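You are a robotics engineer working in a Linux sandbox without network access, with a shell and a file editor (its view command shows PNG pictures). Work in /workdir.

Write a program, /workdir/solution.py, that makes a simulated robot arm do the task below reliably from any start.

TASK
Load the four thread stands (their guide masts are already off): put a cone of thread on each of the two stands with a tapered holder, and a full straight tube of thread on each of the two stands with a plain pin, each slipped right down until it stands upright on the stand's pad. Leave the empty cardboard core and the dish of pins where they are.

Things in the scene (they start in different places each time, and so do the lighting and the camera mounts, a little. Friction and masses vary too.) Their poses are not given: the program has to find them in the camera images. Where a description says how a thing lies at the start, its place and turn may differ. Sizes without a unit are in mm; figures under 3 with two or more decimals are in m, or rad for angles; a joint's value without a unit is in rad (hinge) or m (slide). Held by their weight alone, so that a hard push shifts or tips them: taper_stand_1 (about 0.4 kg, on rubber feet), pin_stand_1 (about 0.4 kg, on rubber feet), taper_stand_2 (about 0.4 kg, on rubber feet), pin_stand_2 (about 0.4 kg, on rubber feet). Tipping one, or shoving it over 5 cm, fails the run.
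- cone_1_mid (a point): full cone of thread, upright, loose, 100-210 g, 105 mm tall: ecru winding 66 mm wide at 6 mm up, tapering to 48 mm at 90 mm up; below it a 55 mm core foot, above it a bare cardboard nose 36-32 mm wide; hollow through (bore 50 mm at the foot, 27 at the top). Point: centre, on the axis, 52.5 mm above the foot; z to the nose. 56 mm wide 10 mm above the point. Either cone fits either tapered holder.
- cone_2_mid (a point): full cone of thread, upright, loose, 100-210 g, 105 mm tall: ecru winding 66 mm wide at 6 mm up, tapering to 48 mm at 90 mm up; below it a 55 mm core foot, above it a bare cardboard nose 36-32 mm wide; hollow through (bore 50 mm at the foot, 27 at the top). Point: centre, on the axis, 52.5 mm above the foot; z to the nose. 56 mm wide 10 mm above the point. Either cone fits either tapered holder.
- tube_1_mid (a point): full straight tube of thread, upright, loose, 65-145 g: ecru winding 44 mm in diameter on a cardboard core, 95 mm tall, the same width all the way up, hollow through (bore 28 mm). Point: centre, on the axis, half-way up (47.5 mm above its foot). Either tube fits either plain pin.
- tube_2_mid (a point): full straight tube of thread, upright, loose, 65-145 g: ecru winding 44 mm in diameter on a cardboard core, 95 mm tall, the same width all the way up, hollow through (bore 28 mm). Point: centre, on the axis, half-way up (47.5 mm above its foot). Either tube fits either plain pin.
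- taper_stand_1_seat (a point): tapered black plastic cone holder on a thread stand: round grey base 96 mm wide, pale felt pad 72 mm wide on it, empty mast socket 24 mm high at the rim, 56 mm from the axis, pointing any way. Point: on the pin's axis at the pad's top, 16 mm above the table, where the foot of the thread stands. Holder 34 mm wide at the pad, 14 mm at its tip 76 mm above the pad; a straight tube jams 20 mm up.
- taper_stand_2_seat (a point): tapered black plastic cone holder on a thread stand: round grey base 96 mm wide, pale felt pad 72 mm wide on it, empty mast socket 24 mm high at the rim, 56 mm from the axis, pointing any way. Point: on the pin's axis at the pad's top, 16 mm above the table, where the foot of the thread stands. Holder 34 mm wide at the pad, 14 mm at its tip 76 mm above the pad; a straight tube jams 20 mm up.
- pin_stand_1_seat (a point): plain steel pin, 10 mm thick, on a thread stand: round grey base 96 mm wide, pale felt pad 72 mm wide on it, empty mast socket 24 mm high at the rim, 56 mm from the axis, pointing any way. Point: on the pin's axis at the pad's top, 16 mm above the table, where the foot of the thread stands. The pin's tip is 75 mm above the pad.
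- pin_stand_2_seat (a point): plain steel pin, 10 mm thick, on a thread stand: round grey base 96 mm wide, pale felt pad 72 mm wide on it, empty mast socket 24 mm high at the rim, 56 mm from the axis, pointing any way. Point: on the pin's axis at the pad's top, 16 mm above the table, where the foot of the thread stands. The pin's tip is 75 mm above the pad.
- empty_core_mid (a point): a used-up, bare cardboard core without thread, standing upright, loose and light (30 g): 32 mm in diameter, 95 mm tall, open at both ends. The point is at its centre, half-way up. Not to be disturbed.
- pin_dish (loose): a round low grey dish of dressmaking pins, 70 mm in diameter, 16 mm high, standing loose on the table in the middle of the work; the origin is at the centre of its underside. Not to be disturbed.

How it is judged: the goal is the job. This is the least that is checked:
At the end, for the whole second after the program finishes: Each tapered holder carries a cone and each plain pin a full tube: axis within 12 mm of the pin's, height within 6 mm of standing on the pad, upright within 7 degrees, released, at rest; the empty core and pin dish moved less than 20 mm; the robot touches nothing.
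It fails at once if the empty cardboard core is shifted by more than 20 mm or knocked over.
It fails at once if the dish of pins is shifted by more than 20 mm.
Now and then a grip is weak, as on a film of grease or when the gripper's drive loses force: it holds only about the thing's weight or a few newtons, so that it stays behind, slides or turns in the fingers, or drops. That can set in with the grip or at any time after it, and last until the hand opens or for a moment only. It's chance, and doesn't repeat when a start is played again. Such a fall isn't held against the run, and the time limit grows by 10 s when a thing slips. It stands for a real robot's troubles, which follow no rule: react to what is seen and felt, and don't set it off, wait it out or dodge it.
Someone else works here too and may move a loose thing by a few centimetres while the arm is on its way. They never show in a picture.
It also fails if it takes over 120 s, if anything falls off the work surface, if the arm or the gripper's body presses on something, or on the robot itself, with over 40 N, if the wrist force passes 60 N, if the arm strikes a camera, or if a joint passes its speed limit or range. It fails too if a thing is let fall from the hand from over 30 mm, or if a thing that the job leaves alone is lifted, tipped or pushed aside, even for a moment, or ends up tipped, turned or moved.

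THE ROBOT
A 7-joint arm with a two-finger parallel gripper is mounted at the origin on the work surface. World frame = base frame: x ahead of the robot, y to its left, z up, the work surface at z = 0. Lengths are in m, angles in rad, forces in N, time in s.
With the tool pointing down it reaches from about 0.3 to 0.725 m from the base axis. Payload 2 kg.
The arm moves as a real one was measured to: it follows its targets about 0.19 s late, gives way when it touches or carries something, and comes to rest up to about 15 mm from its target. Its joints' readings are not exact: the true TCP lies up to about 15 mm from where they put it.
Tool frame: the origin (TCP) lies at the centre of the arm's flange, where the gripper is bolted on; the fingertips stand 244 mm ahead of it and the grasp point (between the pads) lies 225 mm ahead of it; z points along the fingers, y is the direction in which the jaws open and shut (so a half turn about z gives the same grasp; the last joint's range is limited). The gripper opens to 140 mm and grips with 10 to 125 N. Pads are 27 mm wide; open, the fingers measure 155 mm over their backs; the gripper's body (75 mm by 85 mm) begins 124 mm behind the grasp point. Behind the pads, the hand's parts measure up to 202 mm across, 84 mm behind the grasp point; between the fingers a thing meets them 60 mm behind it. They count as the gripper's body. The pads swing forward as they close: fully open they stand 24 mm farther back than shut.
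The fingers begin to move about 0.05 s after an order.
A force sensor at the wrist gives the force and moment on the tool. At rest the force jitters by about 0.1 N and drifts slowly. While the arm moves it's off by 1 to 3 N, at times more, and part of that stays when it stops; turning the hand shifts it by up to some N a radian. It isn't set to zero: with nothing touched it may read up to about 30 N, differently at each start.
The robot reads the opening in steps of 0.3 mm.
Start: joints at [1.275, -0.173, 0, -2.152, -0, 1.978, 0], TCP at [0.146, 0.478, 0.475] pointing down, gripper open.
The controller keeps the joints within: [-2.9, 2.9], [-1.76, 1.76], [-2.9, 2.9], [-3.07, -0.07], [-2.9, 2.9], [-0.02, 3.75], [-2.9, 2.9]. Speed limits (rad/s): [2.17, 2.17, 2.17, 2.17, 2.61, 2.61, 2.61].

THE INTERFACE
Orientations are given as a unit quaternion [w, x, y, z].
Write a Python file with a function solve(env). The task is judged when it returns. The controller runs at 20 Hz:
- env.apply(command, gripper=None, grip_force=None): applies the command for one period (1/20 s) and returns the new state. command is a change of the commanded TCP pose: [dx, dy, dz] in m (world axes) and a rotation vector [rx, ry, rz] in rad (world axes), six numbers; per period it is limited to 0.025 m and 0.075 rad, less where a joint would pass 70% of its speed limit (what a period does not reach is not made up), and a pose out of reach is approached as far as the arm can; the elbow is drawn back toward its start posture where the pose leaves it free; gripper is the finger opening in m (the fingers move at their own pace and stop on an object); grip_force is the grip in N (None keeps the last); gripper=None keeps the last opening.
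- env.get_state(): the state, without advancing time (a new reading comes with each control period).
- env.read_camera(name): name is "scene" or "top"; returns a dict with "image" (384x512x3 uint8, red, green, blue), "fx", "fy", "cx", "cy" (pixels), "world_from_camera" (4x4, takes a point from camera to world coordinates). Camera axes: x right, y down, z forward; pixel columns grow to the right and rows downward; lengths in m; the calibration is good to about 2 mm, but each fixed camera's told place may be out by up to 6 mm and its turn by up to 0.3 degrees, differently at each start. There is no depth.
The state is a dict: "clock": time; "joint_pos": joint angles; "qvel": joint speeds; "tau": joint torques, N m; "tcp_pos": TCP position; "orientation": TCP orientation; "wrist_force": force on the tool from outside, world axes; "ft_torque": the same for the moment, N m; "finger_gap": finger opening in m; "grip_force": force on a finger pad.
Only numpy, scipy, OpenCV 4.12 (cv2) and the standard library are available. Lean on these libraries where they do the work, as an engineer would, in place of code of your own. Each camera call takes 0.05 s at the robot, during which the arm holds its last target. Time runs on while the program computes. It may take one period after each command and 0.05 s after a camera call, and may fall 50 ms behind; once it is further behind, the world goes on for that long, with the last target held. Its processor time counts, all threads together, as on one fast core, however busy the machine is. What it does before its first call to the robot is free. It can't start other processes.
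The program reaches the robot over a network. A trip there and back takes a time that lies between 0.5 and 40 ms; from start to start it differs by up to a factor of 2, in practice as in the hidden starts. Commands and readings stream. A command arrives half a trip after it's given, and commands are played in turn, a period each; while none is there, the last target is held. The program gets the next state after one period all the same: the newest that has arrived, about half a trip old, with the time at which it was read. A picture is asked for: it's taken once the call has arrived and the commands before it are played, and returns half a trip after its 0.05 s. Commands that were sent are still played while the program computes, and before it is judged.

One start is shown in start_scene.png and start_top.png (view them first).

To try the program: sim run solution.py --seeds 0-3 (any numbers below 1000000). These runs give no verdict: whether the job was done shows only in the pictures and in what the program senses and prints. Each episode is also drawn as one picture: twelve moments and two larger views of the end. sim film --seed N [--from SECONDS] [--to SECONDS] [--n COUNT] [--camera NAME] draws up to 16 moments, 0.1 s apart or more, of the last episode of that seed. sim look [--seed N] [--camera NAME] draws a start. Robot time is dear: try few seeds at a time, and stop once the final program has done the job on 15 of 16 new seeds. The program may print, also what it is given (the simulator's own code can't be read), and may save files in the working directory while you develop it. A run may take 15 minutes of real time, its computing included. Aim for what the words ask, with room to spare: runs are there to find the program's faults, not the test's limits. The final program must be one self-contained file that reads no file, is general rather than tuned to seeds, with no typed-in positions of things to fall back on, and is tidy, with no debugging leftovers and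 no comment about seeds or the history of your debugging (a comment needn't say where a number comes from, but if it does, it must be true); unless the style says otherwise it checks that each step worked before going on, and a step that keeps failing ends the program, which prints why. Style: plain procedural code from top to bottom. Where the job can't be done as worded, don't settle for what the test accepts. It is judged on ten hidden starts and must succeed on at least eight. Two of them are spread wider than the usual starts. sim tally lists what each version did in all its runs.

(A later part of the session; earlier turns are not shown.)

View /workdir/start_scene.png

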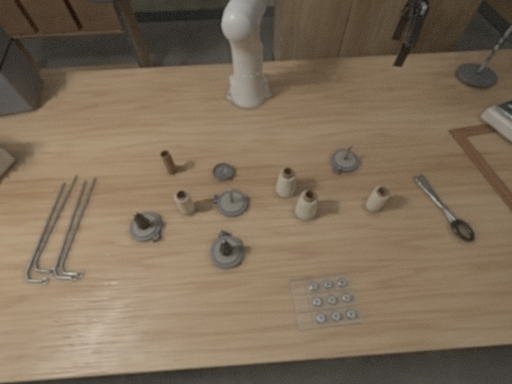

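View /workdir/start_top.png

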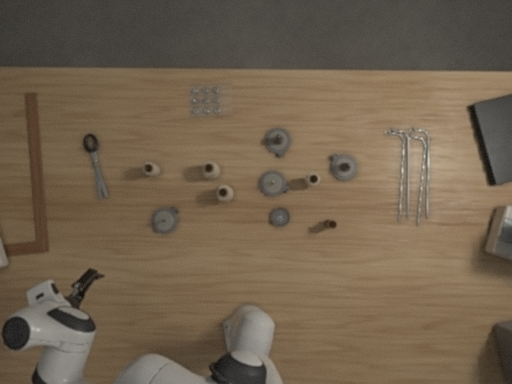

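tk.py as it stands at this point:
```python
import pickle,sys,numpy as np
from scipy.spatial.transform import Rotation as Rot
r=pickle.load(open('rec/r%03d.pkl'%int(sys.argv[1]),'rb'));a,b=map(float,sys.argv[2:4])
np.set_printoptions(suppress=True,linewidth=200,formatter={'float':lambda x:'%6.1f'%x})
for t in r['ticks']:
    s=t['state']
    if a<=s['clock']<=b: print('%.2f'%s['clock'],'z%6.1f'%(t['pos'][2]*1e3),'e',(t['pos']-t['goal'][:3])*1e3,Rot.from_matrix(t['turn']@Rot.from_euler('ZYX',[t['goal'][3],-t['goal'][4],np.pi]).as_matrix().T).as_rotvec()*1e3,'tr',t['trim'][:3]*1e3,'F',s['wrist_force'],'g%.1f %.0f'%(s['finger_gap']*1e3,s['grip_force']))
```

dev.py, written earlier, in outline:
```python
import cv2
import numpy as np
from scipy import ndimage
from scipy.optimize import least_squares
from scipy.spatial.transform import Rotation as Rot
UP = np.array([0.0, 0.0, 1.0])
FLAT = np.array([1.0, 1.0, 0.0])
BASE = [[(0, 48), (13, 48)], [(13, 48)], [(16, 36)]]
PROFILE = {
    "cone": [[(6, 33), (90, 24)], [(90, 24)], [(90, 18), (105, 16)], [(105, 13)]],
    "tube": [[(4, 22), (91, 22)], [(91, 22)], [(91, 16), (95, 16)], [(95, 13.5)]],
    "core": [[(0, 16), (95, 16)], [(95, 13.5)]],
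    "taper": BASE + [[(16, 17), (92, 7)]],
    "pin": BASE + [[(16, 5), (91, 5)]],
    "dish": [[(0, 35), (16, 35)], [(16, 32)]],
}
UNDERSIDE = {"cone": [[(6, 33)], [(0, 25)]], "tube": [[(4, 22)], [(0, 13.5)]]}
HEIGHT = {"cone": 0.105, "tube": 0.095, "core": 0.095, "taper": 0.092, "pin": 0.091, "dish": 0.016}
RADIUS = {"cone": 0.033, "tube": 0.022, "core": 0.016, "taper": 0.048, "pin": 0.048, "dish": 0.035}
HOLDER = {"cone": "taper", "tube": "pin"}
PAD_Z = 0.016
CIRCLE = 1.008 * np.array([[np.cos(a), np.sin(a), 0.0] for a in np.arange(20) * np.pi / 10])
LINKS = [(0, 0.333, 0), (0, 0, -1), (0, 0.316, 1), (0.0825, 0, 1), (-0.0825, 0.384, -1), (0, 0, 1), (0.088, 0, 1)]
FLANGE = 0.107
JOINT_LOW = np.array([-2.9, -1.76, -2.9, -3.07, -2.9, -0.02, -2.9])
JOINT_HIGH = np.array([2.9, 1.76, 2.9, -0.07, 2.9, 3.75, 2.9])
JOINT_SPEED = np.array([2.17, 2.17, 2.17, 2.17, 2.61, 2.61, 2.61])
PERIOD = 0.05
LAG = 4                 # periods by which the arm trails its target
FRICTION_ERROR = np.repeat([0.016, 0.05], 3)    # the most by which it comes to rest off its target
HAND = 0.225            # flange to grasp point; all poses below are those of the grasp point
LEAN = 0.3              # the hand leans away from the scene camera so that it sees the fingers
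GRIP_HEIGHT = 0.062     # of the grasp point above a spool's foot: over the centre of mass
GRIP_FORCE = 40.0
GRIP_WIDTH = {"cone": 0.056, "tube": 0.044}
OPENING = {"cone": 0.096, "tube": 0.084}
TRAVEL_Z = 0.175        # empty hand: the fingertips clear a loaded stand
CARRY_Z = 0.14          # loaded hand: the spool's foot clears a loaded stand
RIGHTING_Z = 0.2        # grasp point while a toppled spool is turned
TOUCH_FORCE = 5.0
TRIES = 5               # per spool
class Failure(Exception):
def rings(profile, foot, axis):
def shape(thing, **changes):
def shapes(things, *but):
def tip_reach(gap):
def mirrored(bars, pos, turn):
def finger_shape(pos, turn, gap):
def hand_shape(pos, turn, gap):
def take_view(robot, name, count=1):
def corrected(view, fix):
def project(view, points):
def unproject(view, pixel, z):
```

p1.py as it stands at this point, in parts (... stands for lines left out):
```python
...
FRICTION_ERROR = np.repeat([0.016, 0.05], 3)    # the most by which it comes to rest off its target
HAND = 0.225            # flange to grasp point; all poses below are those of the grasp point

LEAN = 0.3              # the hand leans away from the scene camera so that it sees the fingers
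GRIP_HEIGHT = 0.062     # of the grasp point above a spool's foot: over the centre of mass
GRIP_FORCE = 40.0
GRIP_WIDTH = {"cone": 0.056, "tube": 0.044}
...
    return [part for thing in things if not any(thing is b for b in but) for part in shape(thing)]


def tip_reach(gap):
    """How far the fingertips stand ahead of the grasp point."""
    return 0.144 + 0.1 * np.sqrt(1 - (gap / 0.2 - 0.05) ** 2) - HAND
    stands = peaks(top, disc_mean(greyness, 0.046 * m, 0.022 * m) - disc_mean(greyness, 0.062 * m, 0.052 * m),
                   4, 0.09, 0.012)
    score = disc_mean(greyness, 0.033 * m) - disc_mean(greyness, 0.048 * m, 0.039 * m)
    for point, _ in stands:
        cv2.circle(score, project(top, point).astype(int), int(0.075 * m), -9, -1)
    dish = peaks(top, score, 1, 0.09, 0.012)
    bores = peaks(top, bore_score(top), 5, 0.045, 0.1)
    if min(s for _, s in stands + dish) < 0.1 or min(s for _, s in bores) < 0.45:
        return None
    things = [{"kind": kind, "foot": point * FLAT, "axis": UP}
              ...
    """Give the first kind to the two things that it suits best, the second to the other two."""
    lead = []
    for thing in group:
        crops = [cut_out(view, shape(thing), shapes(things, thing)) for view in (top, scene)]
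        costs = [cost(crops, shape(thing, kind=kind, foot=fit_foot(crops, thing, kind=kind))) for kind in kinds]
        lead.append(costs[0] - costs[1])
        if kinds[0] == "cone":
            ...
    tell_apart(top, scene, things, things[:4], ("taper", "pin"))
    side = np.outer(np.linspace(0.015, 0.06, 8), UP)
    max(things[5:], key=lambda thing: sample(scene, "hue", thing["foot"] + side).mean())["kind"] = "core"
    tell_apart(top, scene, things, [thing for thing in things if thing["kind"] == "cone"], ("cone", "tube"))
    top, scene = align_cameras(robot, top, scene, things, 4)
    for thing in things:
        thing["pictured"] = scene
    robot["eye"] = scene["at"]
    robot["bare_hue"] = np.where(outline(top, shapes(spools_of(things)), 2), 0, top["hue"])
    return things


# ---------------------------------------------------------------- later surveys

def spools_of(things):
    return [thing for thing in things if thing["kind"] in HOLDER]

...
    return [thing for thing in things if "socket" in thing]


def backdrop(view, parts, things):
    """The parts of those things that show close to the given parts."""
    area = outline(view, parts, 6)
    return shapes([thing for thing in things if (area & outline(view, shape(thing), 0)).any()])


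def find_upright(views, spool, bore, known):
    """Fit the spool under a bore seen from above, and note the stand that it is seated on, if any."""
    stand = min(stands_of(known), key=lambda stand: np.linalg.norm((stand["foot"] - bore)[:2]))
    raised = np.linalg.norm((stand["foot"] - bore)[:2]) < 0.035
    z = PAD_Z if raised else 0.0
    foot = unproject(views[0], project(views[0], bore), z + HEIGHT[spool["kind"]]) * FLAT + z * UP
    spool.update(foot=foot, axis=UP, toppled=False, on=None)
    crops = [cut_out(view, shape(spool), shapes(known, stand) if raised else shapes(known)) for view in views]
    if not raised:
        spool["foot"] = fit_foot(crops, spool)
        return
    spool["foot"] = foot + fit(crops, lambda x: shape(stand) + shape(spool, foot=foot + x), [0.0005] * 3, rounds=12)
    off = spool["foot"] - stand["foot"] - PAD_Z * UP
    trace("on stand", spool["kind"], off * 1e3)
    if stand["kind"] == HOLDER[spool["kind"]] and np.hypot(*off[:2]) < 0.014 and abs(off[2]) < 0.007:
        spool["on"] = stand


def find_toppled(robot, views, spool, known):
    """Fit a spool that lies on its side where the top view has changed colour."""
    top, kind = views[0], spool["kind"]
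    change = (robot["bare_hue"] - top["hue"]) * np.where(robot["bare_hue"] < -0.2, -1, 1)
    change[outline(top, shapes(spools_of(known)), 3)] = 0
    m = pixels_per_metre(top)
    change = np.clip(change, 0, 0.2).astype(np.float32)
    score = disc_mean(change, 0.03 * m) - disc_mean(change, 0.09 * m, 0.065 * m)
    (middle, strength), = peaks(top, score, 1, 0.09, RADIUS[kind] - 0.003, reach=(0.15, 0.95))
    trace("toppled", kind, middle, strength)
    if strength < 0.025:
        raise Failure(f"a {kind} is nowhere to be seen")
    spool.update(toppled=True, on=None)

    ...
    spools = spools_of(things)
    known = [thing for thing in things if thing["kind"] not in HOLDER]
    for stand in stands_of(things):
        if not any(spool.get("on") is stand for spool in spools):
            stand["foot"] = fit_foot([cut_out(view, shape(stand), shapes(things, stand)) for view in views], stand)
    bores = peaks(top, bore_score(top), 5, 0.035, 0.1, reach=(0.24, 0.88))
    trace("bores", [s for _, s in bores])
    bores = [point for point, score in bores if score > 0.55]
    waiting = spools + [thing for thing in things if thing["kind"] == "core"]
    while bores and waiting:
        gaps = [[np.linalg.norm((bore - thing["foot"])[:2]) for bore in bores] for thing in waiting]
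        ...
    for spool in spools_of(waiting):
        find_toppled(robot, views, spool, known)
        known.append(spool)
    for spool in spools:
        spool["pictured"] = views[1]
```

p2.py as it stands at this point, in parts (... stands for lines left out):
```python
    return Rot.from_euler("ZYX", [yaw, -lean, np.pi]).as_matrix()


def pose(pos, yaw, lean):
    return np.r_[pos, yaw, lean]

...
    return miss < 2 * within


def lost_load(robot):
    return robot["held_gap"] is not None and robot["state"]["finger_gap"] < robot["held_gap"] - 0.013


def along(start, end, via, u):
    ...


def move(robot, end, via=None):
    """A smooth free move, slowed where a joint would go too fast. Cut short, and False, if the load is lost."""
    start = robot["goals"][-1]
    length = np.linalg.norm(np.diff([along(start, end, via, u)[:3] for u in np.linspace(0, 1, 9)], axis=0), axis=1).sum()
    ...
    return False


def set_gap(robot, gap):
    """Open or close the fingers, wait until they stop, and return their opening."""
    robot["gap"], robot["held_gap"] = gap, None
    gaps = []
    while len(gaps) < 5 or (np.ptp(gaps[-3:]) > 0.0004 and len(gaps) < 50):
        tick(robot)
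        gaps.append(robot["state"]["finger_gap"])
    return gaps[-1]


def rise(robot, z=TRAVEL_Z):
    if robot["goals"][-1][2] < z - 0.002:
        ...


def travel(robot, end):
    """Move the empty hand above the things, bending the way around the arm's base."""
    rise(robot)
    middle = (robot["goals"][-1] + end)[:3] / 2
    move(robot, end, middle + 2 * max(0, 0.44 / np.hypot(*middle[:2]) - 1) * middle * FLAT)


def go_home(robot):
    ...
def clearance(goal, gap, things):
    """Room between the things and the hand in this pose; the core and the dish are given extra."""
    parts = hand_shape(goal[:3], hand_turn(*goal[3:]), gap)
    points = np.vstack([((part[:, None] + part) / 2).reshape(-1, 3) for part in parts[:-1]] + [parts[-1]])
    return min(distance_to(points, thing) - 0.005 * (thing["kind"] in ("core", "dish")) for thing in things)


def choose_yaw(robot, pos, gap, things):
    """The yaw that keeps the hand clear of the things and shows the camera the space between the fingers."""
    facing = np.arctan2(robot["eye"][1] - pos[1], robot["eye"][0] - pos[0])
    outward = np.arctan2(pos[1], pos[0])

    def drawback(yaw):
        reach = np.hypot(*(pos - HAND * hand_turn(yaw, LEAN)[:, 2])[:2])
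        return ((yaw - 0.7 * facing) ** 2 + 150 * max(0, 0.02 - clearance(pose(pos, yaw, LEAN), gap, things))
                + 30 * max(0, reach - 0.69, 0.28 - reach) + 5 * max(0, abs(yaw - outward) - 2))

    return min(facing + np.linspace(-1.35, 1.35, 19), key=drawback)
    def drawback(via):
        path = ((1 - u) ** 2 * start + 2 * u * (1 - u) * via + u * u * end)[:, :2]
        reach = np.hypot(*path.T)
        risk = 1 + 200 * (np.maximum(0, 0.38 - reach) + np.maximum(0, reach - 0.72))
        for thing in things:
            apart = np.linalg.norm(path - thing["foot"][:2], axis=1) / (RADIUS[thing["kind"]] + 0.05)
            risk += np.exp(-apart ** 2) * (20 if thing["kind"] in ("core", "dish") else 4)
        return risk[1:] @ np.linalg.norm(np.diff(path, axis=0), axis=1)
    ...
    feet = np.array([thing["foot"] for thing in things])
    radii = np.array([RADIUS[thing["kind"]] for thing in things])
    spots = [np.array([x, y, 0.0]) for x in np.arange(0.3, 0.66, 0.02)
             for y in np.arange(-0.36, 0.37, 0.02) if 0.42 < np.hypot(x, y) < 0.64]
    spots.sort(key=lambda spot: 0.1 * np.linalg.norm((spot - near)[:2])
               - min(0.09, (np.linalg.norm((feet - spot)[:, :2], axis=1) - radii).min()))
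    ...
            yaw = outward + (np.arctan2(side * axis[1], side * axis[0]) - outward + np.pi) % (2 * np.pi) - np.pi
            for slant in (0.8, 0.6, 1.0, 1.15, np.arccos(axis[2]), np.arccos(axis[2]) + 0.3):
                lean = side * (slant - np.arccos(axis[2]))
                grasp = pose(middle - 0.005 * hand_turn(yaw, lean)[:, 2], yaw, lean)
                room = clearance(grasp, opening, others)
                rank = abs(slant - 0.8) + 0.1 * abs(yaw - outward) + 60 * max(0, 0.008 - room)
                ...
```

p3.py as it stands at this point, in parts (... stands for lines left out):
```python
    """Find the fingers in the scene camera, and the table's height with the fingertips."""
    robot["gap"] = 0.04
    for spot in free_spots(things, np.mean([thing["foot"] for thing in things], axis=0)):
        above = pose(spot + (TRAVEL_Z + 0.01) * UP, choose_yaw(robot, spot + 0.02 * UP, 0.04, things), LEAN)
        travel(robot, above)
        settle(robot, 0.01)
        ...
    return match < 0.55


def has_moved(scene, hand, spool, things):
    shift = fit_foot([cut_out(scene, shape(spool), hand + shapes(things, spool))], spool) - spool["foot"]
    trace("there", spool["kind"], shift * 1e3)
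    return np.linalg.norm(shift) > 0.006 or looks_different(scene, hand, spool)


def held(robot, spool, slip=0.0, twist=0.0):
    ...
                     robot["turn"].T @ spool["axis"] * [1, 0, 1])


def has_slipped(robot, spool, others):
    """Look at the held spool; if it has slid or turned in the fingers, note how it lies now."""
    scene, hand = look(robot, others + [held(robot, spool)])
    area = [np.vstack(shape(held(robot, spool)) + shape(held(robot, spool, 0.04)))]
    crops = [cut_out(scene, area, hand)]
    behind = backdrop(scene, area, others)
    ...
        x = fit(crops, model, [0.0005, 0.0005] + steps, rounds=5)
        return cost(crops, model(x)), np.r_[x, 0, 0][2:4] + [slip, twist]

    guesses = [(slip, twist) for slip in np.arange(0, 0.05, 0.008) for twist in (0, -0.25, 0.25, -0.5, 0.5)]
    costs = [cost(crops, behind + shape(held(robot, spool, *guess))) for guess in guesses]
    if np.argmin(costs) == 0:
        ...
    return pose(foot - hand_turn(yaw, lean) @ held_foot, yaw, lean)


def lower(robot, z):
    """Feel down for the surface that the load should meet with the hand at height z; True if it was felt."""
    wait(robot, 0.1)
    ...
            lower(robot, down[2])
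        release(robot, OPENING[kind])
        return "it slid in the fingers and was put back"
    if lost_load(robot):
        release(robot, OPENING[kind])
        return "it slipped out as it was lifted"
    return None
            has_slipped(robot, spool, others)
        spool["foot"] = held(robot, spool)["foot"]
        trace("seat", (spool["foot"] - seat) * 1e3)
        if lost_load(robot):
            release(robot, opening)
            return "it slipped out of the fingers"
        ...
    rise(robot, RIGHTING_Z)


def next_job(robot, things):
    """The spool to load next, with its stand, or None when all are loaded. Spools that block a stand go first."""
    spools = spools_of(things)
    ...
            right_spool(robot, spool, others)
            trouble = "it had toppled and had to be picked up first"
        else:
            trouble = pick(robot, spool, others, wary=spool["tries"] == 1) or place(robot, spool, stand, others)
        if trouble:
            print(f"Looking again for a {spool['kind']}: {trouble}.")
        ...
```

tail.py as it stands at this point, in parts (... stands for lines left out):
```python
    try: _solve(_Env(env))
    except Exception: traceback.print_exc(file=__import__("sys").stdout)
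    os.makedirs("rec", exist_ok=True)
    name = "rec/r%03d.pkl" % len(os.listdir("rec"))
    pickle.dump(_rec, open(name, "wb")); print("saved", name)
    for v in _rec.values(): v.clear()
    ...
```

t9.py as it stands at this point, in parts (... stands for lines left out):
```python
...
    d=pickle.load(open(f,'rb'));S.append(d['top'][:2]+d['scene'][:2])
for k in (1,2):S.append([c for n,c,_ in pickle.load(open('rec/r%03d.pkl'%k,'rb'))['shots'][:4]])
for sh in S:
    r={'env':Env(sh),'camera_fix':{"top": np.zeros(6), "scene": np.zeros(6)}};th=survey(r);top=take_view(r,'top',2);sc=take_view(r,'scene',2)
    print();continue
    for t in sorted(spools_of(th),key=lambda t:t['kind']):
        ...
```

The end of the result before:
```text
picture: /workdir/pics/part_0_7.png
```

View /workdir/pics/part_0_7.png

```bash
cd /workdir; python3 tk.py 9 61.4 82.6 | awk 'NR%8==0'
```

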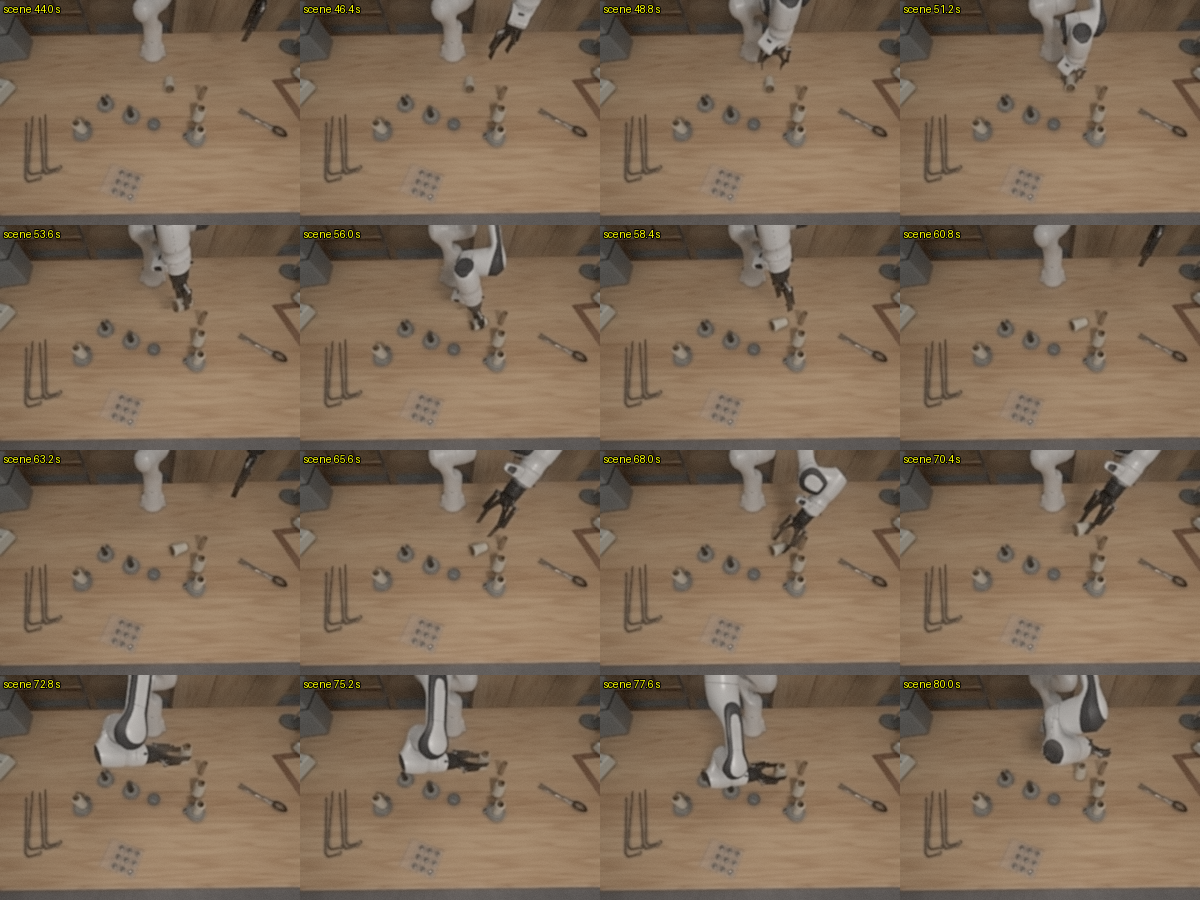

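```text
62.69 z 249.7 e [ -11.9   10.6    1.6] [ -29.4   25.1   98.3] tr [  -0.0   -0.0    0.0] F [   4.6  -13.3    1.8] g92.0 0
63.09 z 241.4 e [ -20.0   36.3    0.2] [ -51.5   57.6  214.8] tr [  -0.0   -0.0    0.0] F [   4.6  -12.2    1.7] g92.0 0
63.49 z 233.9 e [ -25.7   44.1    2.4] [ -43.5   88.0  278.8] tr [  -0.0   -0.0    0.0] F [   3.5  -14.7    1.6] g92.0 0
63.89 z 223.0 e [ -30.1   42.8    2.0] [  -8.7  108.4  295.9] tr [  -0.0   -0.0    0.0] F [   4.0  -14.3    0.3] g92.0 0
64.29 z 214.1 e [ -28.7   37.5    3.1] [  34.0   78.8  270.2] tr [  -0.0   -0.0    0.0] F [   2.7  -15.6    0.8] g92.0 0
64.69 z 204.1 e [ -24.1   22.0    0.5] [  48.5   31.4  205.7] tr [  -0.0   -0.0    0.0] F [  -0.2  -16.5    1.8] g92.0 0
65.09 z 198.2 e [ -11.5    7.5   -1.9] [  32.5   14.5   88.8] tr [  -0.0   -0.0    0.0] F [   3.6  -14.1    0.9] g92.0 0
65.49 z 193.3 e [  -1.5    1.5   -6.7] [  19.4   11.6   15.7] tr [   0.6   -0.5    1.8] F [   2.4  -14.0    1.8] g92.0 0
65.89 z 199.4 e [  -0.6   -0.6   -0.6] [   4.1    1.4    1.9] tr [   1.6   -0.6    6.7] F [   2.3  -14.0    1.3] g92.0 0
66.38 z 201.0 e [   0.1    0.2    8.5] [  -2.2   -1.5   -2.4] tr [   1.9   -0.6    6.6] F [   1.9  -14.0    1.3] g92.0 0
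66.78 z 182.1 e [  -0.7   -2.7   36.6] [ -18.9    5.1  -12.5] tr [   1.9    0.3    6.6] F [   2.7  -13.3    1.1] g92.0 0
67.17 z 131.8 e [   0.5   -1.6   34.3] [  -8.1    4.0   -4.4] tr [   2.1    2.7    6.6] F [   2.7  -13.4    2.3] g92.0 0
67.58 z  85.6 e [   0.3   -0.7   29.7] [  -0.1   -4.1    2.5] tr [   1.5    3.9    6.6] F [   1.8  -14.0    1.7] g92.0 0
67.97 z  55.4 e [  -2.4   -1.2   15.5] [  -1.1    3.8   -0.6] tr [   2.6    4.9    6.6] F [   2.0  -14.0    1.5] g92.0 0
68.38 z  41.2 e [  -1.6   -0.9   12.3] [   0.7   -1.0    0.9] tr [   4.7    5.9    6.6] F [   2.7  -13.9    1.6] g92.0 0
68.78 z  36.6 e [   0.6    0.7    7.7] [   0.3   -1.0    0.6] tr [   5.1    6.1    6.6] F [   2.2  -14.1    1.7] g58.5 39
69.17 z  37.4 e [   1.7    1.2  -26.5] [  -0.5   -3.6    1.6] tr [   4.5    5.5    6.6] F [   2.5  -14.4   -0.6] g58.5 39
69.58 z  89.7 e [   8.5    5.4  -54.2] [   6.2  -10.2   -3.7] tr [  -1.0    1.0    6.6] F [   4.0  -13.9   -0.3] g58.5 39
69.97 z 174.5 e [   2.0    0.0  -25.5] [  -3.9  -11.3    1.3] tr [  -8.1   -2.6    6.6] F [   2.1  -13.2    0.4] g58.5 39
70.38 z 199.8 e [  -2.6   -1.6   -0.2] [ -37.3  -26.5    4.9] tr [  -5.5   -1.5    4.3] F [   2.3  -14.0    0.6] g58.5 39
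70.78 z 192.4 e [  -4.7   -1.5   -7.6] [-208.1  -65.6   -5.8] tr [  -2.4   -0.6    1.9] F [   1.9  -14.0    0.5] g58.5 39
71.17 z 193.6 e [  -4.0   -4.4   -6.4] [-276.5  -83.9   -0.8] tr [  -1.0   -0.3    0.8] F [   2.0  -14.9    0.4] g58.5 39
71.58 z 197.7 e [ -11.5   -4.1   -2.3] [-242.1 -101.6   -6.6] tr [  -0.4   -0.1    0.3] F [   2.5  -15.1    0.2] g58.5 39
71.97 z 202.3 e [ -12.5   -1.7    2.3] [-156.3  -63.6   -8.3] tr [  -0.2   -0.1    0.1] F [   2.8  -15.7   -0.7] g58.5 39
72.38 z 186.7 e [  -5.3   -3.8  -13.3] [ -42.6    0.1   -3.1] tr [  -0.1   -0.0    0.1] F [   2.7  -15.9   -2.6] g58.5 39
72.78 z 191.0 e [  -0.4   -0.5   -9.0] [ -13.1   -3.0    4.7] tr [   2.7    2.2   12.9] F [   3.1  -14.4   -1.7] g58.5 39
73.17 z 199.9 e [   3.2    0.3   -0.1] [  15.2  -10.2    3.5] tr [   1.1    2.4   16.0] F [   2.2  -14.4   -1.8] g58.5 39
73.58 z 206.9 e [   4.3    2.8    6.9] [  24.3    0.5   -5.3] tr [  -3.2    0.9   12.6] F [   2.6  -14.7   -1.4] g58.5 39
73.97 z 206.1 e [  -0.6    0.7    6.1] [  14.9   10.9    5.4] tr [  -5.5   -1.4    4.6] F [   2.5  -14.8   -1.4] g58.5 39
74.38 z 199.6 e [  -1.0   -0.0   -0.4] [  -0.0    2.4    2.4] tr [  -4.4   -1.5    1.6] F [   2.5  -15.5   -1.6] g58.5 39
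74.78 z 191.1 e [  -0.2   -0.0   27.6] [ -12.4   -2.6   -8.9] tr [  -3.8   -1.5    1.6] F [   3.0  -15.3   -0.8] g58.5 39
75.17 z 146.8 e [  -3.4    1.2   31.3] [ -16.6    7.4  -13.8] tr [  -2.3   -2.1    1.6] F [   2.9  -15.3   -2.0] g58.5 39
75.58 z  97.7 e [  -4.4    0.7   19.6] [  -0.1    3.5   -3.5] tr [   3.1   -3.5    1.6] F [   2.2  -15.0   -1.0] g58.5 39
75.97 z  75.5 e [   1.6   -0.3    9.4] [   6.5    0.8    4.9] tr [   5.2   -3.9    1.6] F [   2.5  -14.7   -2.0] g58.5 39
76.38 z  65.0 e [   2.9   -0.9   11.0] [  -0.5   -3.1    3.1] tr [   2.4   -3.1    1.6] F [   2.1  -15.7   -1.5] g58.5 39
76.78 z  52.9 e [   1.1   -0.5   10.9] [  -1.6    0.7    0.4] tr [  -0.0   -2.3    1.6] F [   2.4  -14.9   -1.5] g58.5 39
77.17 z  49.1 e [   0.0    0.3   19.1] [  11.6    1.2   -3.5] tr [  -0.5   -2.3    1.6] F [   2.7  -16.0    3.6] g58.5 39
77.58 z  50.5 e [  -0.4    0.9    1.5] [  17.4   -4.3    3.2] tr [  -0.5   -2.4    0.0] F [   3.1  -15.2    0.1] g85.0 0
77.97 z  51.9 e [  -0.4    1.8  -15.8] [  19.8   -9.1    8.6] tr [   0.0   -3.8    0.0] F [   2.4  -15.1   -0.1] g92.0 0
78.38 z  92.3 e [  10.0   -0.7  -51.7] [  -0.4  -11.6   -1.2] tr [  -4.6   -4.3    0.0] F [   2.5  -17.1   -0.2] g92.0 0
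78.78 z 175.2 e [   1.5   -3.4  -24.8] [ -11.7   -4.2    7.9] tr [ -13.0   -2.3    0.0] F [   2.5  -17.2    1.8] g92.0 0
79.17 z 196.1 e [  -5.8   -8.0   -4.5] [ -12.4    3.6  -20.9] tr [  -8.2   -0.2    0.0] F [   1.7  -15.3   -0.2] g92.0 0
79.58 z 199.4 e [   5.9  -22.6   -5.6] [  64.8   37.3 -155.4] tr [  -3.6   -0.1    0.0] F [   2.5  -16.4   -0.8] g92.0 0
79.97 z 204.4 e [  16.5  -27.8   -8.3] [  85.7   87.4 -222.1] tr [  -1.5   -0.0    0.0] F [   3.6  -16.3   -1.2] g92.0 0
80.38 z 214.0 e [  20.0  -29.0   -8.0] [  42.2  142.3 -261.7] tr [  -0.7   -0.0    0.0] F [   4.8  -14.9    2.0] g92.0 0
80.78 z 225.1 e [  18.8  -27.2   -6.7] [ -36.1  155.1 -276.1] tr [  -0.3   -0.0    0.0] F [   3.6  -13.1    1.5] g92.0 0
81.17 z 236.6 e [  20.1  -16.4   -4.2] [ -73.4  120.2 -249.2] tr [  -0.1   -0.0    0.0] F [   3.4  -13.3    2.1] g92.0 0
81.58 z 243.9 e [  13.2   -7.6   -3.7] [ -74.0   74.6 -182.6] tr [  -0.1   -0.0    0.0] F [   3.9  -12.0    0.6] g92.0 0
81.97 z 249.0 e [   5.7   -1.8   -1.7] [ -44.2   25.6  -78.4] tr [  -0.0   -0.0    0.0] F [   3.5  -12.9    1.2] g92.0 0
82.46 z 251.2 e [  -0.3    0.7    0.3] [ -16.5   14.8  -14.0] tr [  -0.0   -0.0    0.0] F [   3.6  -13.5    1.2] g92.0 0
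```

```bash
cd /workdir; python3 - <<'E'
def rep(a,b):
    global s
    assert s.count(a)==1,(s.count(a),a)
    s=s.replace(a,b)
s=open('p1.py').read()
rep('TRIES = 5 ','TRIES = 6 ')
rep('''    for point, _ in stands:
        cv2.circle(score, project(top, point).astype(int), int(0.075 * m), -9, -1)
    dish = peaks(top, score, 1, 0.09, 0.012)
    bores = peaks(top, bore_score(top), 5, 0.045, 0.1)
''','''    bore = bore_score(top)
    for point, _ in stands:
        cv2.circle(score, project(top, point).astype(int), int(0.075 * m), -9, -1)
        cv2.circle(bore, project(top, point).astype(int), int(0.035 * m), -9, -1)
    dish = peaks(top, score, 1, 0.09, 0.012)
    bores = peaks(top, bore, 5, 0.045, 0.1)
''')
rep('''    tell_apart(top, scene, things, [thing for thing in things if thing["kind"] == "cone"], ("cone", "tube"))
    top, scene = align_cameras(robot, top, scene, things, 4)
''','''    for _ in range(2):
        tell_apart(top, scene, things, spools_of(things), ("cone", "tube"))
        top, scene = align_cameras(robot, top, scene, things, 4)
''')
rep('''        crops = [cut_out(view, shape(thing), shapes(things, thing)) for view in (top, scene)]
        costs''','''        crops = [cut_out(view, shape(thing, kind=kinds[0]), shapes(things, thing)) for view in (top, scene)]
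        costs''')
rep("shapes(spools_of(things)), 2), 0","shapes(things[5:]), 2), 0")
a=s.index("def spools_of");b=s.index("def backdrop")
blk=s[a:b];s=s[:a]+s[b:]
rep("def tip_reach",blk+"def tip_reach")
a=s.index("def find_upright");b=s.index("def find_toppled")
s=s[:a]+'''def find_upright(views, spool, bore, known):
    """Fit the spool under a bore seen from above, and note the stand that it is seated on, if any."""
    stand = min(stands_of(known), key=lambda stand: np.linalg.norm((stand["foot"] - bore)[:2]))
    apart = np.linalg.norm((stand["foot"] - bore)[:2])
    z = PAD_Z if apart < 0.05 else 0.0
    foot = unproject(views[0], project(views[0], bore), z + HEIGHT[spool["kind"]]) * FLAT + z * UP
    spool.update(foot=foot, axis=UP, toppled=False, on=None)
    if apart > 0.11:
        spool["foot"] = fit_foot([cut_out(view, shape(spool), shapes(known)) for view in views], spool)
        return

    def posed(x):
        axis = rotation(np.r_[x[3:], 0, 0, 0][:3]) @ UP
        return dict(spool, foot=foot + x[:3] + HEIGHT[spool["kind"]] * (UP - axis), axis=axis)

    # On or next to a stand it may be raised, and it may lean.
    crops = [cut_out(view, shape(spool), shapes(known, stand), 6) for view in views]
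    poses = [posed(fit(crops, lambda x: shape(stand) + shape(posed(x)), steps, rounds=12))
             for steps in ([0.0005] * 3, [0.0005] * 3 + [0.01] * 2)]
    upright, leaning = (cost(crops, shape(stand) + shape(option)) for option in poses)
    trace("upright", leaning - upright, poses[1]["axis"])
    spool.update(poses[1] if leaning < upright - 0.1 and poses[1]["axis"][2] < np.cos(0.12) else poses[0])
    off = spool["foot"] - stand["foot"] - PAD_Z * UP
    trace("on stand", spool["kind"], off * 1e3)
    if (stand["kind"] == HOLDER[spool["kind"]] and np.hypot(*off[:2]) < 0.016 and abs(off[2]) < 0.01
            and spool["axis"][2] > np.cos(0.12)):
        spool["on"] = stand


'''+s[b:]
rep("change[outline(top, shapes(spools_of(known)), 3)] = 0","change[outline(top, shapes(known, *stands_of(known)), 3)] = 0")
rep('''        if not any(spool.get("on") is stand for spool in spools):
            stand["foot"] = fit_foot([cut_out(view, shape(stand), shapes(things, stand)) for view in views], stand)
    bores = peaks(top, bore_score(top), 5, 0.035, 0.1, reach=(0.24, 0.88))
    trace("bores", [s for _, s in bores])
    bores = [point for point, score in bores if score > 0.55]
''','''        stand["foot"] = fit_foot([cut_out(view, shape(stand), shapes(things, stand), 6) for view in views], stand)
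    browner = np.clip(disc_mean(top["hue"] - robot["bare_hue"], 0.011 * pixels_per_metre(top)), 0, 0.3)
    bores = peaks(top, bore_score(top) + browner, 6, 0.035, 0.1, reach=(0.24, 0.88))
    trace("bores", [s for _, s in bores])
    bores = [point for point, score in bores if score > 0.7]
''')
rep('''    for spool in spools:
        spool["pictured"] = views[1]''','''    for thing in things:
        thing["pictured"] = views[1]''')
open('p1.py','w').write(s)

s=open('p2.py').read()
rep('''def lost_load(robot):
    return robot["held_gap"] is not None and robot["state"]["finger_gap"] < robot["held_gap"] - 0.013
''','''def grip_gave(robot):
    """Whether the fingers have closed further on their load: it is sliding out, or gone."""
    return robot["held_gap"] is not None and robot["state"]["finger_gap"] < robot["held_gap"] - 0.0035


def hand_empty(robot):
    """Whether the fingers are closer together than any part of a spool is wide."""
    return robot["state"]["finger_gap"] < 0.025
''')
rep("Cut short, and False, if the load is lost.","Cut short, and False, if the grip gives.")
rep('''        if lost_load(robot):
            return False''','''        if grip_gave(robot):
            return False''')
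rep('''        if lost_load(robot):
            break''','''        if grip_gave(robot):
            break''')
rep('''def set_gap(robot, gap):
    """Open or close the fingers, wait until they stop, and return their opening."""
    robot["gap"], robot["held_gap"] = gap, None
    gaps = []
    while len(gaps) < 5 or (np.ptp(gaps[-3:]) > 0.0004 and len(gaps) < 50):
        tick(robot)
        gaps.append(robot["state"]["finger_gap"])
    return gaps[-1]
''','''def set_gap(robot, gap):
    """Open or close the fingers, wait until they stop, and return their opening."""
    robot["gap"] = gap
    gaps = []
    while len(gaps) < 5 or (np.ptp(gaps[-3:]) > 0.0004 and len(gaps) < 50):
        tick(robot)
        gaps.append(robot["state"]["finger_gap"])
    robot["held_gap"] = gaps[-1] if gap == 0 else None
    return gaps[-1]
''')
rep('''    """Move the empty hand above the things, bending the way around the arm's base."""
    rise(robot)
    middle = (robot["goals"][-1] + end)[:3] / 2
    move(robot, end, middle + 2 * max(0, 0.44 / np.hypot(*middle[:2]) - 1) * middle * FLAT)
''','''    """Move the empty hand above the things. Long ways bend outward: near the base they swing the elbow round."""
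    rise(robot)
    start = robot["goals"][-1]
    middle = (start + end)[:3] / 2
    reach = np.hypot(*middle[:2])
    bend = np.clip(2 * (0.54 - reach), 0, 0.6 * np.linalg.norm((end - start)[:2]))
    move(robot, end, middle + bend * middle * FLAT / reach)
''')
rep('''def choose_yaw(robot, pos, gap, things):''','''def choose_lean(*places):
    """The hand's lean for these places: less near the base, where the elbow would reach its limit."""
    return np.clip((min(np.hypot(*place[:2]) for place in places) - 0.335) / 0.3, 0, LEAN)


def choose_yaw(robot, pos, lean, gap, things):''')
rep("hand_turn(yaw, LEAN)[:, 2]","hand_turn(yaw, lean)[:, 2]")
rep("pose(pos, yaw, LEAN)","pose(pos, yaw, lean)")
rep("max(0, reach - 0.69, 0.28 - reach)","max(0, reach - 0.69)")
rep("risk = 1 + 200 * (np.maximum(0, 0.38 - reach) + np.maximum(0, reach - 0.72))","risk = 1 + 15 * np.maximum(0, 0.5 - reach) + 200 * (np.maximum(0, 0.42 - reach) + np.maximum(0, reach - 0.72))")
rep("0.42 < np.hypot(x, y) < 0.64","0.44 < np.hypot(x, y) < 0.64")
rep('''reshape(-1, 3) for part in parts[:-1]] + [parts[-1]])''','''reshape(-1, 3) for part in parts[:-1]]
                       + [rings(WRIST_ROOM, goal[:3], hand_turn(*goal[3:])[:, 2])])''')
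open('p2.py','w').write(s)
s=open('p1.py').read()
rep("\nLEAN = 0.3 ","WRIST_ROOM = [(-225, 60), (-250, 90), (-280, 90), (-310, 90), (-340, 90), (-370, 70)]    # rings that hold the wrist\n\nLEAN = 0.3 ")
open('p1.py','w').write(s)

s=open('p3.py').read()
rep("choose_yaw(robot, spot + 0.02 * UP, 0.04, things)","choose_yaw(robot, spot + 0.02 * UP, LEAN, 0.04, things)")
rep('''def has_moved(scene, hand, spool, things):
    shift = fit_foot([cut_out(scene, shape(spool), hand + shapes(things, spool))], spool) - spool["foot"]
    trace("there", spool["kind"], shift * 1e3)
    return np.linalg.norm(shift) > 0.006 or looks_different(scene, hand, spool)
''','''def shift_of(scene, thing, hidden):
    """How far a thing has shifted since the picture in which it was found."""
    now, then = (fit_foot([cut_out(view, shape(thing), hidden)], thing) for view in (scene, thing["pictured"]))
    trace("there", thing["kind"], (now - then) * 1e3, (now - thing["foot"]) * 1e3)
    return now - then


def has_moved(scene, hand, spool, others):
    return np.linalg.norm(shift_of(scene, spool, hand + shapes(others))) > 0.007 or looks_different(scene, hand, spool)
''')
rep('''def has_slipped(robot, spool, others):
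    """Look at the held spool; if it has slid or turned in the fingers, note how it lies now."""
    scene, hand = look(robot, others + [held(robot, spool)])
''','''def has_slipped(robot, scene, hand, spool, others):
    """Whether the picture shows the held spool slid or turned in the fingers; notes how it lies now."""
''')
rep("np.arange(0, 0.05, 0.008)","np.arange(0, 0.06, 0.008)")
a=s.index("def lower(");b=s.index("def next_job")
s=s[:a]+'''def lower(robot, z, lowest):
    """Feel down for the surface that the load should meet with the hand at height z; True if it was felt."""
    return slide(robot, [(min(z + 0.01, robot["goals"][-1][2]), 0.065), (lowest, 0.022)])


def release(robot, opening):
    wait(robot, 0.15)
    if set_gap(robot, opening) < opening - 0.005:
        raise Failure("the fingers do not open")


def put_down(robot, spool, foot, yaw):
    """Stand the held spool on the table and let go of it. A slip on the way only brings the contact sooner."""
    down = pose_for(robot, foot, yaw)
    spool["foot"] = foot
    robot["held_gap"] = None
    move(robot, at_height(down, robot["goals"][-1][2]))
    settle(robot, 0.005)
    if not hand_empty(robot):
        lower(robot, down[2], foot[2] + GRIP_HEIGHT - 0.025)
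    release(robot, OPENING[spool["kind"]])


def pick(robot, spool, lean, others):
    """Take an upright spool and lift it. Returns what went wrong, if anything."""
    kind = spool["kind"]
    point = spool["foot"] + GRIP_HEIGHT * spool["axis"]
    grasp = pose(point, choose_yaw(robot, point, lean, OPENING[kind], others), lean)
    trace("pick", kind, grasp, clearance(grasp, OPENING[kind], others))
    robot["gap"] = OPENING[kind]
    travel(robot, at_height(grasp, TRAVEL_Z))
    if not settle(robot, 0.004):
        return "the hand did not get above it"
    scene, hand = look(robot, others + [spool])
    if has_moved(scene, hand, spool, others):
        return "it had been moved"
    neighbours = [other for other in spools_of(others)
                  if not other.get("on") and np.linalg.norm(other["foot"] - spool["foot"]) < 0.125]
    if spool["tries"] == 1 and any(looks_different(scene, hand, other) for other in neighbours):
        return "a spool next to it had been moved"
    if slide(robot, [(grasp[2], 0.12)]):
        return "the hand met something on its way down"
    settle(robot, 0.0025)
    if has_moved(*look(robot, others + [spool]), spool, others):
        return "it was not between the fingers"
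    gap = set_gap(robot, 0.0)
    trace("grip", kind, gap * 1e3)
    if abs(gap - GRIP_WIDTH[kind]) > 0.006:
        release(robot, OPENING[kind])
        return f"the fingers closed to {1000 * gap:.0f} mm, which is not its width"
    note_hold(robot, spool)
    rise(robot, CARRY_Z + GRIP_HEIGHT)
    wait(robot, 0.4 if grip_gave(robot) else 0.1)
    scene, hand = look(robot, others + [held(robot, spool)])
    if hand_empty(robot) or has_slipped(robot, scene, hand, spool, others) or grip_gave(robot):
        put_down(robot, spool, spool["foot"], grasp[3])
        return "it slipped as it was lifted"
    return None


def bring_over(robot, spool, stand, others, yaw, nudge):
    """Bring the held spool upright over the stand, allowing for slips; False if it is lost or keeps slipping."""
    around = [thing for thing in others if thing is not stand]
    for _ in range(4):
        above = pose_for(robot, stand["foot"] + nudge + CARRY_Z * UP, yaw)
        rise(robot, above[2] - 0.005)
        if not grip_gave(robot):
            move(robot, above, choose_via(robot["goals"][-1][:3], above[:3], around))
        steady = settle(robot, 0.004) and not grip_gave(robot)
        if not steady:
            set_gap(robot, 0.0)
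        spool["foot"] = held(robot, spool)["foot"]
        if hand_empty(robot):
            return False
        scene, hand = look(robot, others + [held(robot, spool)])
        if has_slipped(robot, scene, hand, spool, others) or not steady:
            continue
        shift = shift_of(scene, stand, hand + shapes(around + [held(robot, spool)]))
        if np.linalg.norm(shift) < 0.005:
            return settle(robot, 0.003)
        stand.update(foot=stand["foot"] + shift, pictured=scene)
    return False


def place(robot, spool, stand, others):
    """Carry the held spool to the stand and slip it on. Returns what went wrong, if anything."""
    opening = OPENING[spool["kind"]]
    yaw = choose_yaw(robot, stand["foot"] + (PAD_Z + GRIP_HEIGHT) * UP, robot["goals"][-1][4], opening,
                     [thing for thing in others if thing is not stand])
    trace("place", stand["foot"], yaw)
    # The jaws do not centre a spool along the pads, so that is where to try again if it lands on the tip.
    for offset in (0, 0.008, -0.008):
        nudge = offset * np.array([np.cos(yaw), np.sin(yaw), 0])
        if not bring_over(robot, spool, stand, others, yaw, nudge):
            break
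        seat = stand["foot"] + PAD_Z * UP
        z = pose_for(robot, seat, yaw)[2]
        felt = lower(robot, z, z - 0.03)
        if grip_gave(robot):
            set_gap(robot, 0.0)
        if held(robot, spool)["foot"][2] > seat[2] + 0.008 and not hand_empty(robot):
            wait(robot, 0.2)
            has_slipped(robot, *look(robot, others + [held(robot, spool)]), spool, others)
        height = held(robot, spool)["foot"][2] - seat[2]
        trace("seat", (held(robot, spool)["foot"] - seat) * 1e3)
        if height < 0.022 or hand_empty(robot):
            seated = felt and abs(height) < 0.008 and not hand_empty(robot)
            release(robot, opening)
            spool.update(foot=seat, axis=UP, on=stand if seated else None)
            return None if seated else "it was not felt to land on the pad"
        rise(robot, pose_for(robot, CARRY_Z * UP, yaw)[2])
    if hand_empty(robot):
        release(robot, opening)
        return "it slipped out of the fingers"
    put_down(robot, spool, free_spots(others, stand["foot"])[0], yaw)
    return "it would not go onto its stand and was put down"


def right_spool(robot, spool, others):
    """Pick up a toppled spool and put it down in a free place, upright if the arm can reach that way."""
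    grasp, down, opening = plan_righting(robot, spool, others)
    trace("right", spool["kind"], grasp, down)
    robot["gap"] = opening
    move(robot, at_height(grasp, RIGHTING_Z))
    settle(robot, 0.006)
    look(robot, others)
    slide(robot, [(grasp[2] + 0.025, 0.12), (grasp[2] - 0.005, 0.04)])
    trace("grip", (robot["pos"] - grasp[:3]) * 1e3)
    if robot["pos"][2] < grasp[2] + 0.016 and set_gap(robot, 0.0) > GRIP_WIDTH[spool["kind"]] - 0.008:
        rise(robot, RIGHTING_Z)
        above = at_height(down, RIGHTING_Z)
        if not grip_gave(robot) and move(robot, above, choose_via(robot["goals"][-1][:3], above[:3], others)):
            settle(robot, 0.01)
        robot["held_gap"] = None
        wait(robot, 0.2)
        if not hand_empty(robot):
            slide(robot, [(down[2] + 0.025, 0.12), (down[2] - 0.035, 0.03)])
        spool["foot"] = robot["pos"] * FLAT
    release(robot, opening)
    rise(robot, RIGHTING_Z)


'''+s[b:]
rep('''            trouble = pick(robot, spool, others, wary=spool["tries"] == 1) or place(robot, spool, stand, others)''',
'''            lean = choose_lean(spool["foot"], stand["foot"])
            trouble = pick(robot, spool, lean, others) or place(robot, spool, stand, others)''')
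open('p3.py','w').write(s)
E
cat p1.py p2.py p3.py tail.py > dev.py;  OMP_NUM_THREADS=1 python3 t9.py
cat > t11.py <<'E'
import dev,pickle,sys,time,numpy as np
from dev import *
class Env:
    def __init__(s,sh):s.sh=list(sh)
    def read_camera(s,n):
        return s.sh.pop(0)[1] if len(s.sh)>1 else s.sh[0][1]
dev.tick=lambda r:None;dev.go_home=lambda r:None
tr=dev.trace
for k in map(int,sys.argv[1:]):
    print('==',k)
    r=pickle.load(open('rec/r%03d.pkl'%k,'rb'));S=r['shots']
    rb={'env':Env(S[:4]),'camera_fix':{"top": np.zeros(6), "scene": np.zeros(6)}}
    dev.trace=lambda *a:None;th=survey(rb);dev.trace=tr
    for i,(n,c,q) in enumerate(S):
        if i>4 and n=='scene' and S[i-1][0]=='top':
            rb['env']=Env([S[i-1]]*3+S[i:i+2]);t=time.time();print('-- t',q['state']['clock'])
            for sp in spools_of(th):
                for m in r['msgs']:pass
            resurvey(rb,th);print(round(time.time()-t,2),[(s['kind'],bool(s['on'])) for s in spools_of(th)])
        if n=='scene' and q and q.get('held_gap') and q['pos'][2]>.18:
            st=min(stands_of(th),key=lambda s:np.linalg.norm((s['foot']-q['pos'])[:2]))
            if np.linalg.norm((st['foot']-q['pos'])[:2])<.02:
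                v=take_view(dict(rb,env=Env([S[i]])),'scene')
                shift_of(v,st,hand_shape(q['pos'],q['turn'],q['held_gap'])+shapes(th+[held(q,{'kind':'cone' if q['held_gap']>.05 else 'tube'})],st))
E
OMP_NUM_THREADS=1 python3 t11.py 5 6 7 8 9
```

```text
[-0.91 -0.8   0.1   0.14] [-0.9  -0.57 -0.36  0.97] [-0.8  -0.58  0.18  0.96] 
[-0.81 -0.7   0.11  0.18] [-1.07 -0.8   0.39  0.83] [-1.15 -0.8   0.27  0.75] 
[-0.75 -0.66  0.05  0.08] [-0.44 -0.43  0.37  0.4 ] [-0.55 -0.53  0.43  0.45] 
[-0.76 -0.61  0.1   0.13] [-0.77 -0.57  0.28  0.73] [-1.09 -0.56  0.04  0.64] 
[-0.82 -0.72  0.15  0.16] [-0.93 -0.64  0.17  0.51] [-0.96 -0.61  0.26  0.54] 
[-0.72 -0.59  0.09  0.13] [-0.54 -0.53  0.32  0.51] [-0.62 -0.62  0.41  0.46] 
[-0.82 -0.74  0.13  0.14] [-0.94 -0.62  0.34  0.4 ] [-1.01 -0.7   0.41  0.43] 
[-0.98 -0.91  0.15  0.16] [-0.73 -0.57  0.5   1.02] [-0.72 -0.54  0.76  0.99] 
[-0.8  -0.49  0.04  0.09] [-0.66 -0.61  0.02  0.37] [-0.7  -0.65  0.19  0.24] 
[-0.95 -0.67  0.11  0.13] [-0.85 -0.73 -0.19  0.26] [-0.8  -0.73  0.24  0.43] 
[-0.84 -0.77  0.13  0.19] [-0.69 -0.67  0.26  0.49] [-0.76 -0.74  0.41  0.49] 
[-0.97 -0.88  0.11  0.31] [-0.58 -0.51  0.35  0.48] [-0.81 -0.68  0.44  0.75] 
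[-0.72 -0.52  0.04  0.05] [-0.74 -0.38 -0.25  0.86] [-0.8  -0.53 -0.02  1.  ] 
== 5
0.0 there taper [0.12, -0.08, 0.0] [-0.18, 0.18, 0.0]
0.0 there pin [0.05, 0.18, 0.0] [-0.11, 0.21, 0.0]
0.0 there pin [-0.0, -0.01, 0.0] [0.2, 0.02, 0.0]
0.0 there taper [-0.11, 0.03, 0.0] [0.14, -0.19, 0.0]
-- t 67.775
0.0 bores [1.16, 0.98, 0.93, 0.88, 0.85, 0.3]
0.0 upright -0.04 [0.02, 0.07, 1.0]
0.0 on stand tube [-2.76, -0.07, 2.19]
0.0 upright -0.08 [0.09, -0.01, 1.0]
0.0 on stand tube [1.45, -3.85, 3.09]
0.0 upright -0.18 [0.15, 0.03, 0.99]
0.0 on stand cone [-11.05, 0.52, -3.6]
0.0 upright -0.14 [0.09, -0.11, 0.99]
0.0 on stand cone [-0.98, 14.94, -5.67]
1.58 [('tube', False), ('cone', False), ('cone', False), ('tube', False)]
== 6
-- t 13.9
0.0 bores [1.29, 1.29, 1.2, 1.17, 1.16, 0.51]
0.2 [('cone', False), ('tube', False), ('tube', False), ('cone', False)]
0.0 there pin [0.13, -0.02, 0.0] [-0.11, -0.02, 0.0]
0.0 there taper [0.07, -0.05, 0.0] [-0.36, 0.27, 0.0]
0.0 there taper [0.12, -0.04, 0.0] [-0.29, -0.37, 0.0]
0.0 there pin [0.35, -0.05, 0.0] [0.5, -0.39, 0.0]
-- t 71.125
0.0 bores [1.31, 1.27, 1.2, 1.16, 0.87, 0.36]
0.0 upright -0.01 [0.01, -0.02, 1.0]
0.0 on stand tube [1.17, -2.31, -1.9]
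0.0 upright -0.02 [0.06, -0.01, 1.0]
0.0 on stand tube [2.15, 1.1, -1.94]
0.0 upright -0.0 [0.02, 0.01, 1.0]
0.0 on stand cone [1.68, 4.56, -1.64]
0.0 upright -0.0 [0.09, 0.06, 0.99]
0.0 on stand cone [4.03, 1.05, -13.86]
1.13 [('cone', False), ('tube', True), ('tube', False), ('cone', True)]
== 7
0.0 there taper [-0.01, -0.06, 0.0] [-0.08, -0.75, 0.0]
0.0 there pin [0.05, -0.02, 0.0] [0.39, -0.06, 0.0]
0.0 there pin [-0.04, -0.01, 0.0] [0.21, -0.11, 0.0]
0.0 there taper [-0.06, -0.16, 0.0] [-0.26, -0.44, 0.0]
-- t 67.95
0.0 bores [1.21, 1.18, 1.18, 1.17, 1.11, 0.44]
0.0 upright -0.04 [-0.02, 0.03, 1.0]
0.0 on stand tube [-0.71, 0.19, -3.91]
0.0 upright -0.12 [0.14, 0.14, 0.98]
0.0 on stand tube [-9.21, -7.87, 4.55]
0.0 upright -0.0 [0.1, -0.03, 0.99]
0.0 on stand cone [0.07, -0.05, 3.13]
0.0 upright -0.22 [0.16, 0.1, 0.98]
0.0 on stand cone [-13.78, -13.71, -2.28]
1.6 [('cone', False), ('cone', True), ('tube', True), ('tube', False)]
== 8
-- t 13.0167
0.0 bores [1.3, 1.29, 1.26, 1.21, 1.11, 0.51]
0.2 [('cone', False), ('tube', False), ('cone', False), ('tube', False)]
0.0 there taper [-3.82, -2.15, 0.0] [-4.02, -2.41, 0.0]
-- t 27.375
0.0 bores [1.3, 1.29, 1.26, 1.21, 1.11, 0.48]
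0.0 upright 0.01 [-0.13, -0.21, 0.97]
0.0 on stand cone [-54.44, 57.53, -12.67]
0.59 [('cone', False), ('tube', False), ('cone', False), ('tube', False)]
-- t 38.175
0.0 bores [1.31, 1.29, 1.26, 1.21, 1.1, 0.48]
0.0 upright 0.01 [-0.12, -0.21, 0.97]
0.0 on stand cone [-54.22, 57.72, -13.15]
0.49 [('cone', False), ('tube', False), ('cone', False), ('tube', False)]
-- t 48.9417
0.0 bores [1.3, 1.29, 1.26, 1.21, 1.12, 0.5]
0.0 upright 0.07 [-0.14, -0.14, 0.98]
0.0 on stand cone [-55.85, 56.19, -16.84]
0.57 [('cone', False), ('tube', False), ('cone', False), ('tube', False)]
0.0 there taper [1.56, -2.39, 0.0] [1.29, -2.64, 0.0]
0.0 there taper [-0.52, -2.27, 0.0] [-0.8, -2.56, 0.0]
-- t 76.675
0.0 bores [1.3, 1.29, 1.26, 1.12, 0.71, 0.63]
0.0 upright -0.11 [0.22, 0.1, 0.97]
0.0 on stand cone [-31.83, 2.42, -10.85]
0.58 [('cone', False), ('tube', False), ('cone', False), ('tube', False)]
== 9
0.0 there pin [0.15, -0.58, 0.0] [0.21, -0.22, 0.0]
-- t 20.5167
0.0 bores [1.3, 1.29, 1.25, 1.18, 1.15, 0.53]
0.0 upright -0.1 [0.09, 0.05, 0.99]
0.0 on stand tube [-6.12, 6.51, -6.3]
0.59 [('cone', False), ('cone', False), ('tube', True), ('tube', False)]
0.0 there pin [-0.14, -0.08, 0.0] [0.35, -0.4, 0.0]
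-- t 44.1833
0.0 bores [1.31, 1.24, 1.2, 1.19, 0.51, 0.44]
0.0 upright -0.11 [0.09, 0.05, 1.0]
0.0 on stand tube [-5.72, 6.96, -2.23]
0.0 upright -0.36 [0.19, -0.09, 0.98]
0.0 on stand cone [-18.61, 5.82, -4.58]
0.0 toppled tube [0.3, 0.1, 0.02] 0.19
0.0 lying [-5.58, -0.03, 177.69, 6.8, -7.64]
1.09 [('cone', False), ('cone', False), ('tube', True), ('tube', False)]
-- t 61.3667
0.0 bores [1.3, 1.24, 1.19, 1.18, 0.55, 0.48]
0.0 upright -0.12 [0.09, 0.05, 0.99]
0.0 on stand tube [-5.69, 6.66, -2.14]
0.0 upright -0.36 [0.19, -0.09, 0.98]
0.0 on stand cone [-18.79, 6.57, -5.45]
0.0 toppled tube [0.4, 0.14, 0.02] 0.19
0.0 lying [2.88, 0.32, 118.68, 10.18, -2.75]
1.14 [('cone', False), ('cone', False), ('tube', True), ('tube', False)]
-- t 82.6083
0.0 bores [1.31, 1.3, 1.24, 1.22, 1.17, 0.54]
0.0 upright -0.1 [0.09, 0.06, 0.99]
0.0 on stand tube [-5.96, 6.03, -5.03]
0.0 upright -0.37 [0.2, -0.08, 0.98]
0.0 on stand cone [-19.46, 5.93, -4.87]
0.87 [('cone', False), ('cone', False), ('tube', True), ('tube', False)]
0.0 there taper [0.12, 0.02, 0.0] [-0.3, -0.12, 0.0]
0.0 there taper [-0.19, 0.05, 0.0] [-0.28, 0.16, 0.0]
-- t 112.9
0.0 bores [1.3, 1.26, 1.24, 1.22, 1.18, 0.45]
0.0 upright -0.12 [0.09, 0.05, 0.99]
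0.0 on stand tube [-5.63, 6.86, -2.2]
0.0 upright -0.38 [0.2, -0.09, 0.98]
0.0 on stand cone [-19.83, 6.38, -5.52]
0.0 upright -0.03 [0.04, -0.11, 0.99]
0.0 on stand tube [0.99, 4.0, -1.22]
0.0 upright -0.0 [-0.0, -0.01, 1.0]
0.0 on stand cone [1.37, 2.49, -2.46]
1.5 [('cone', True), ('cone', False), ('tube', True), ('tube', False)]
```

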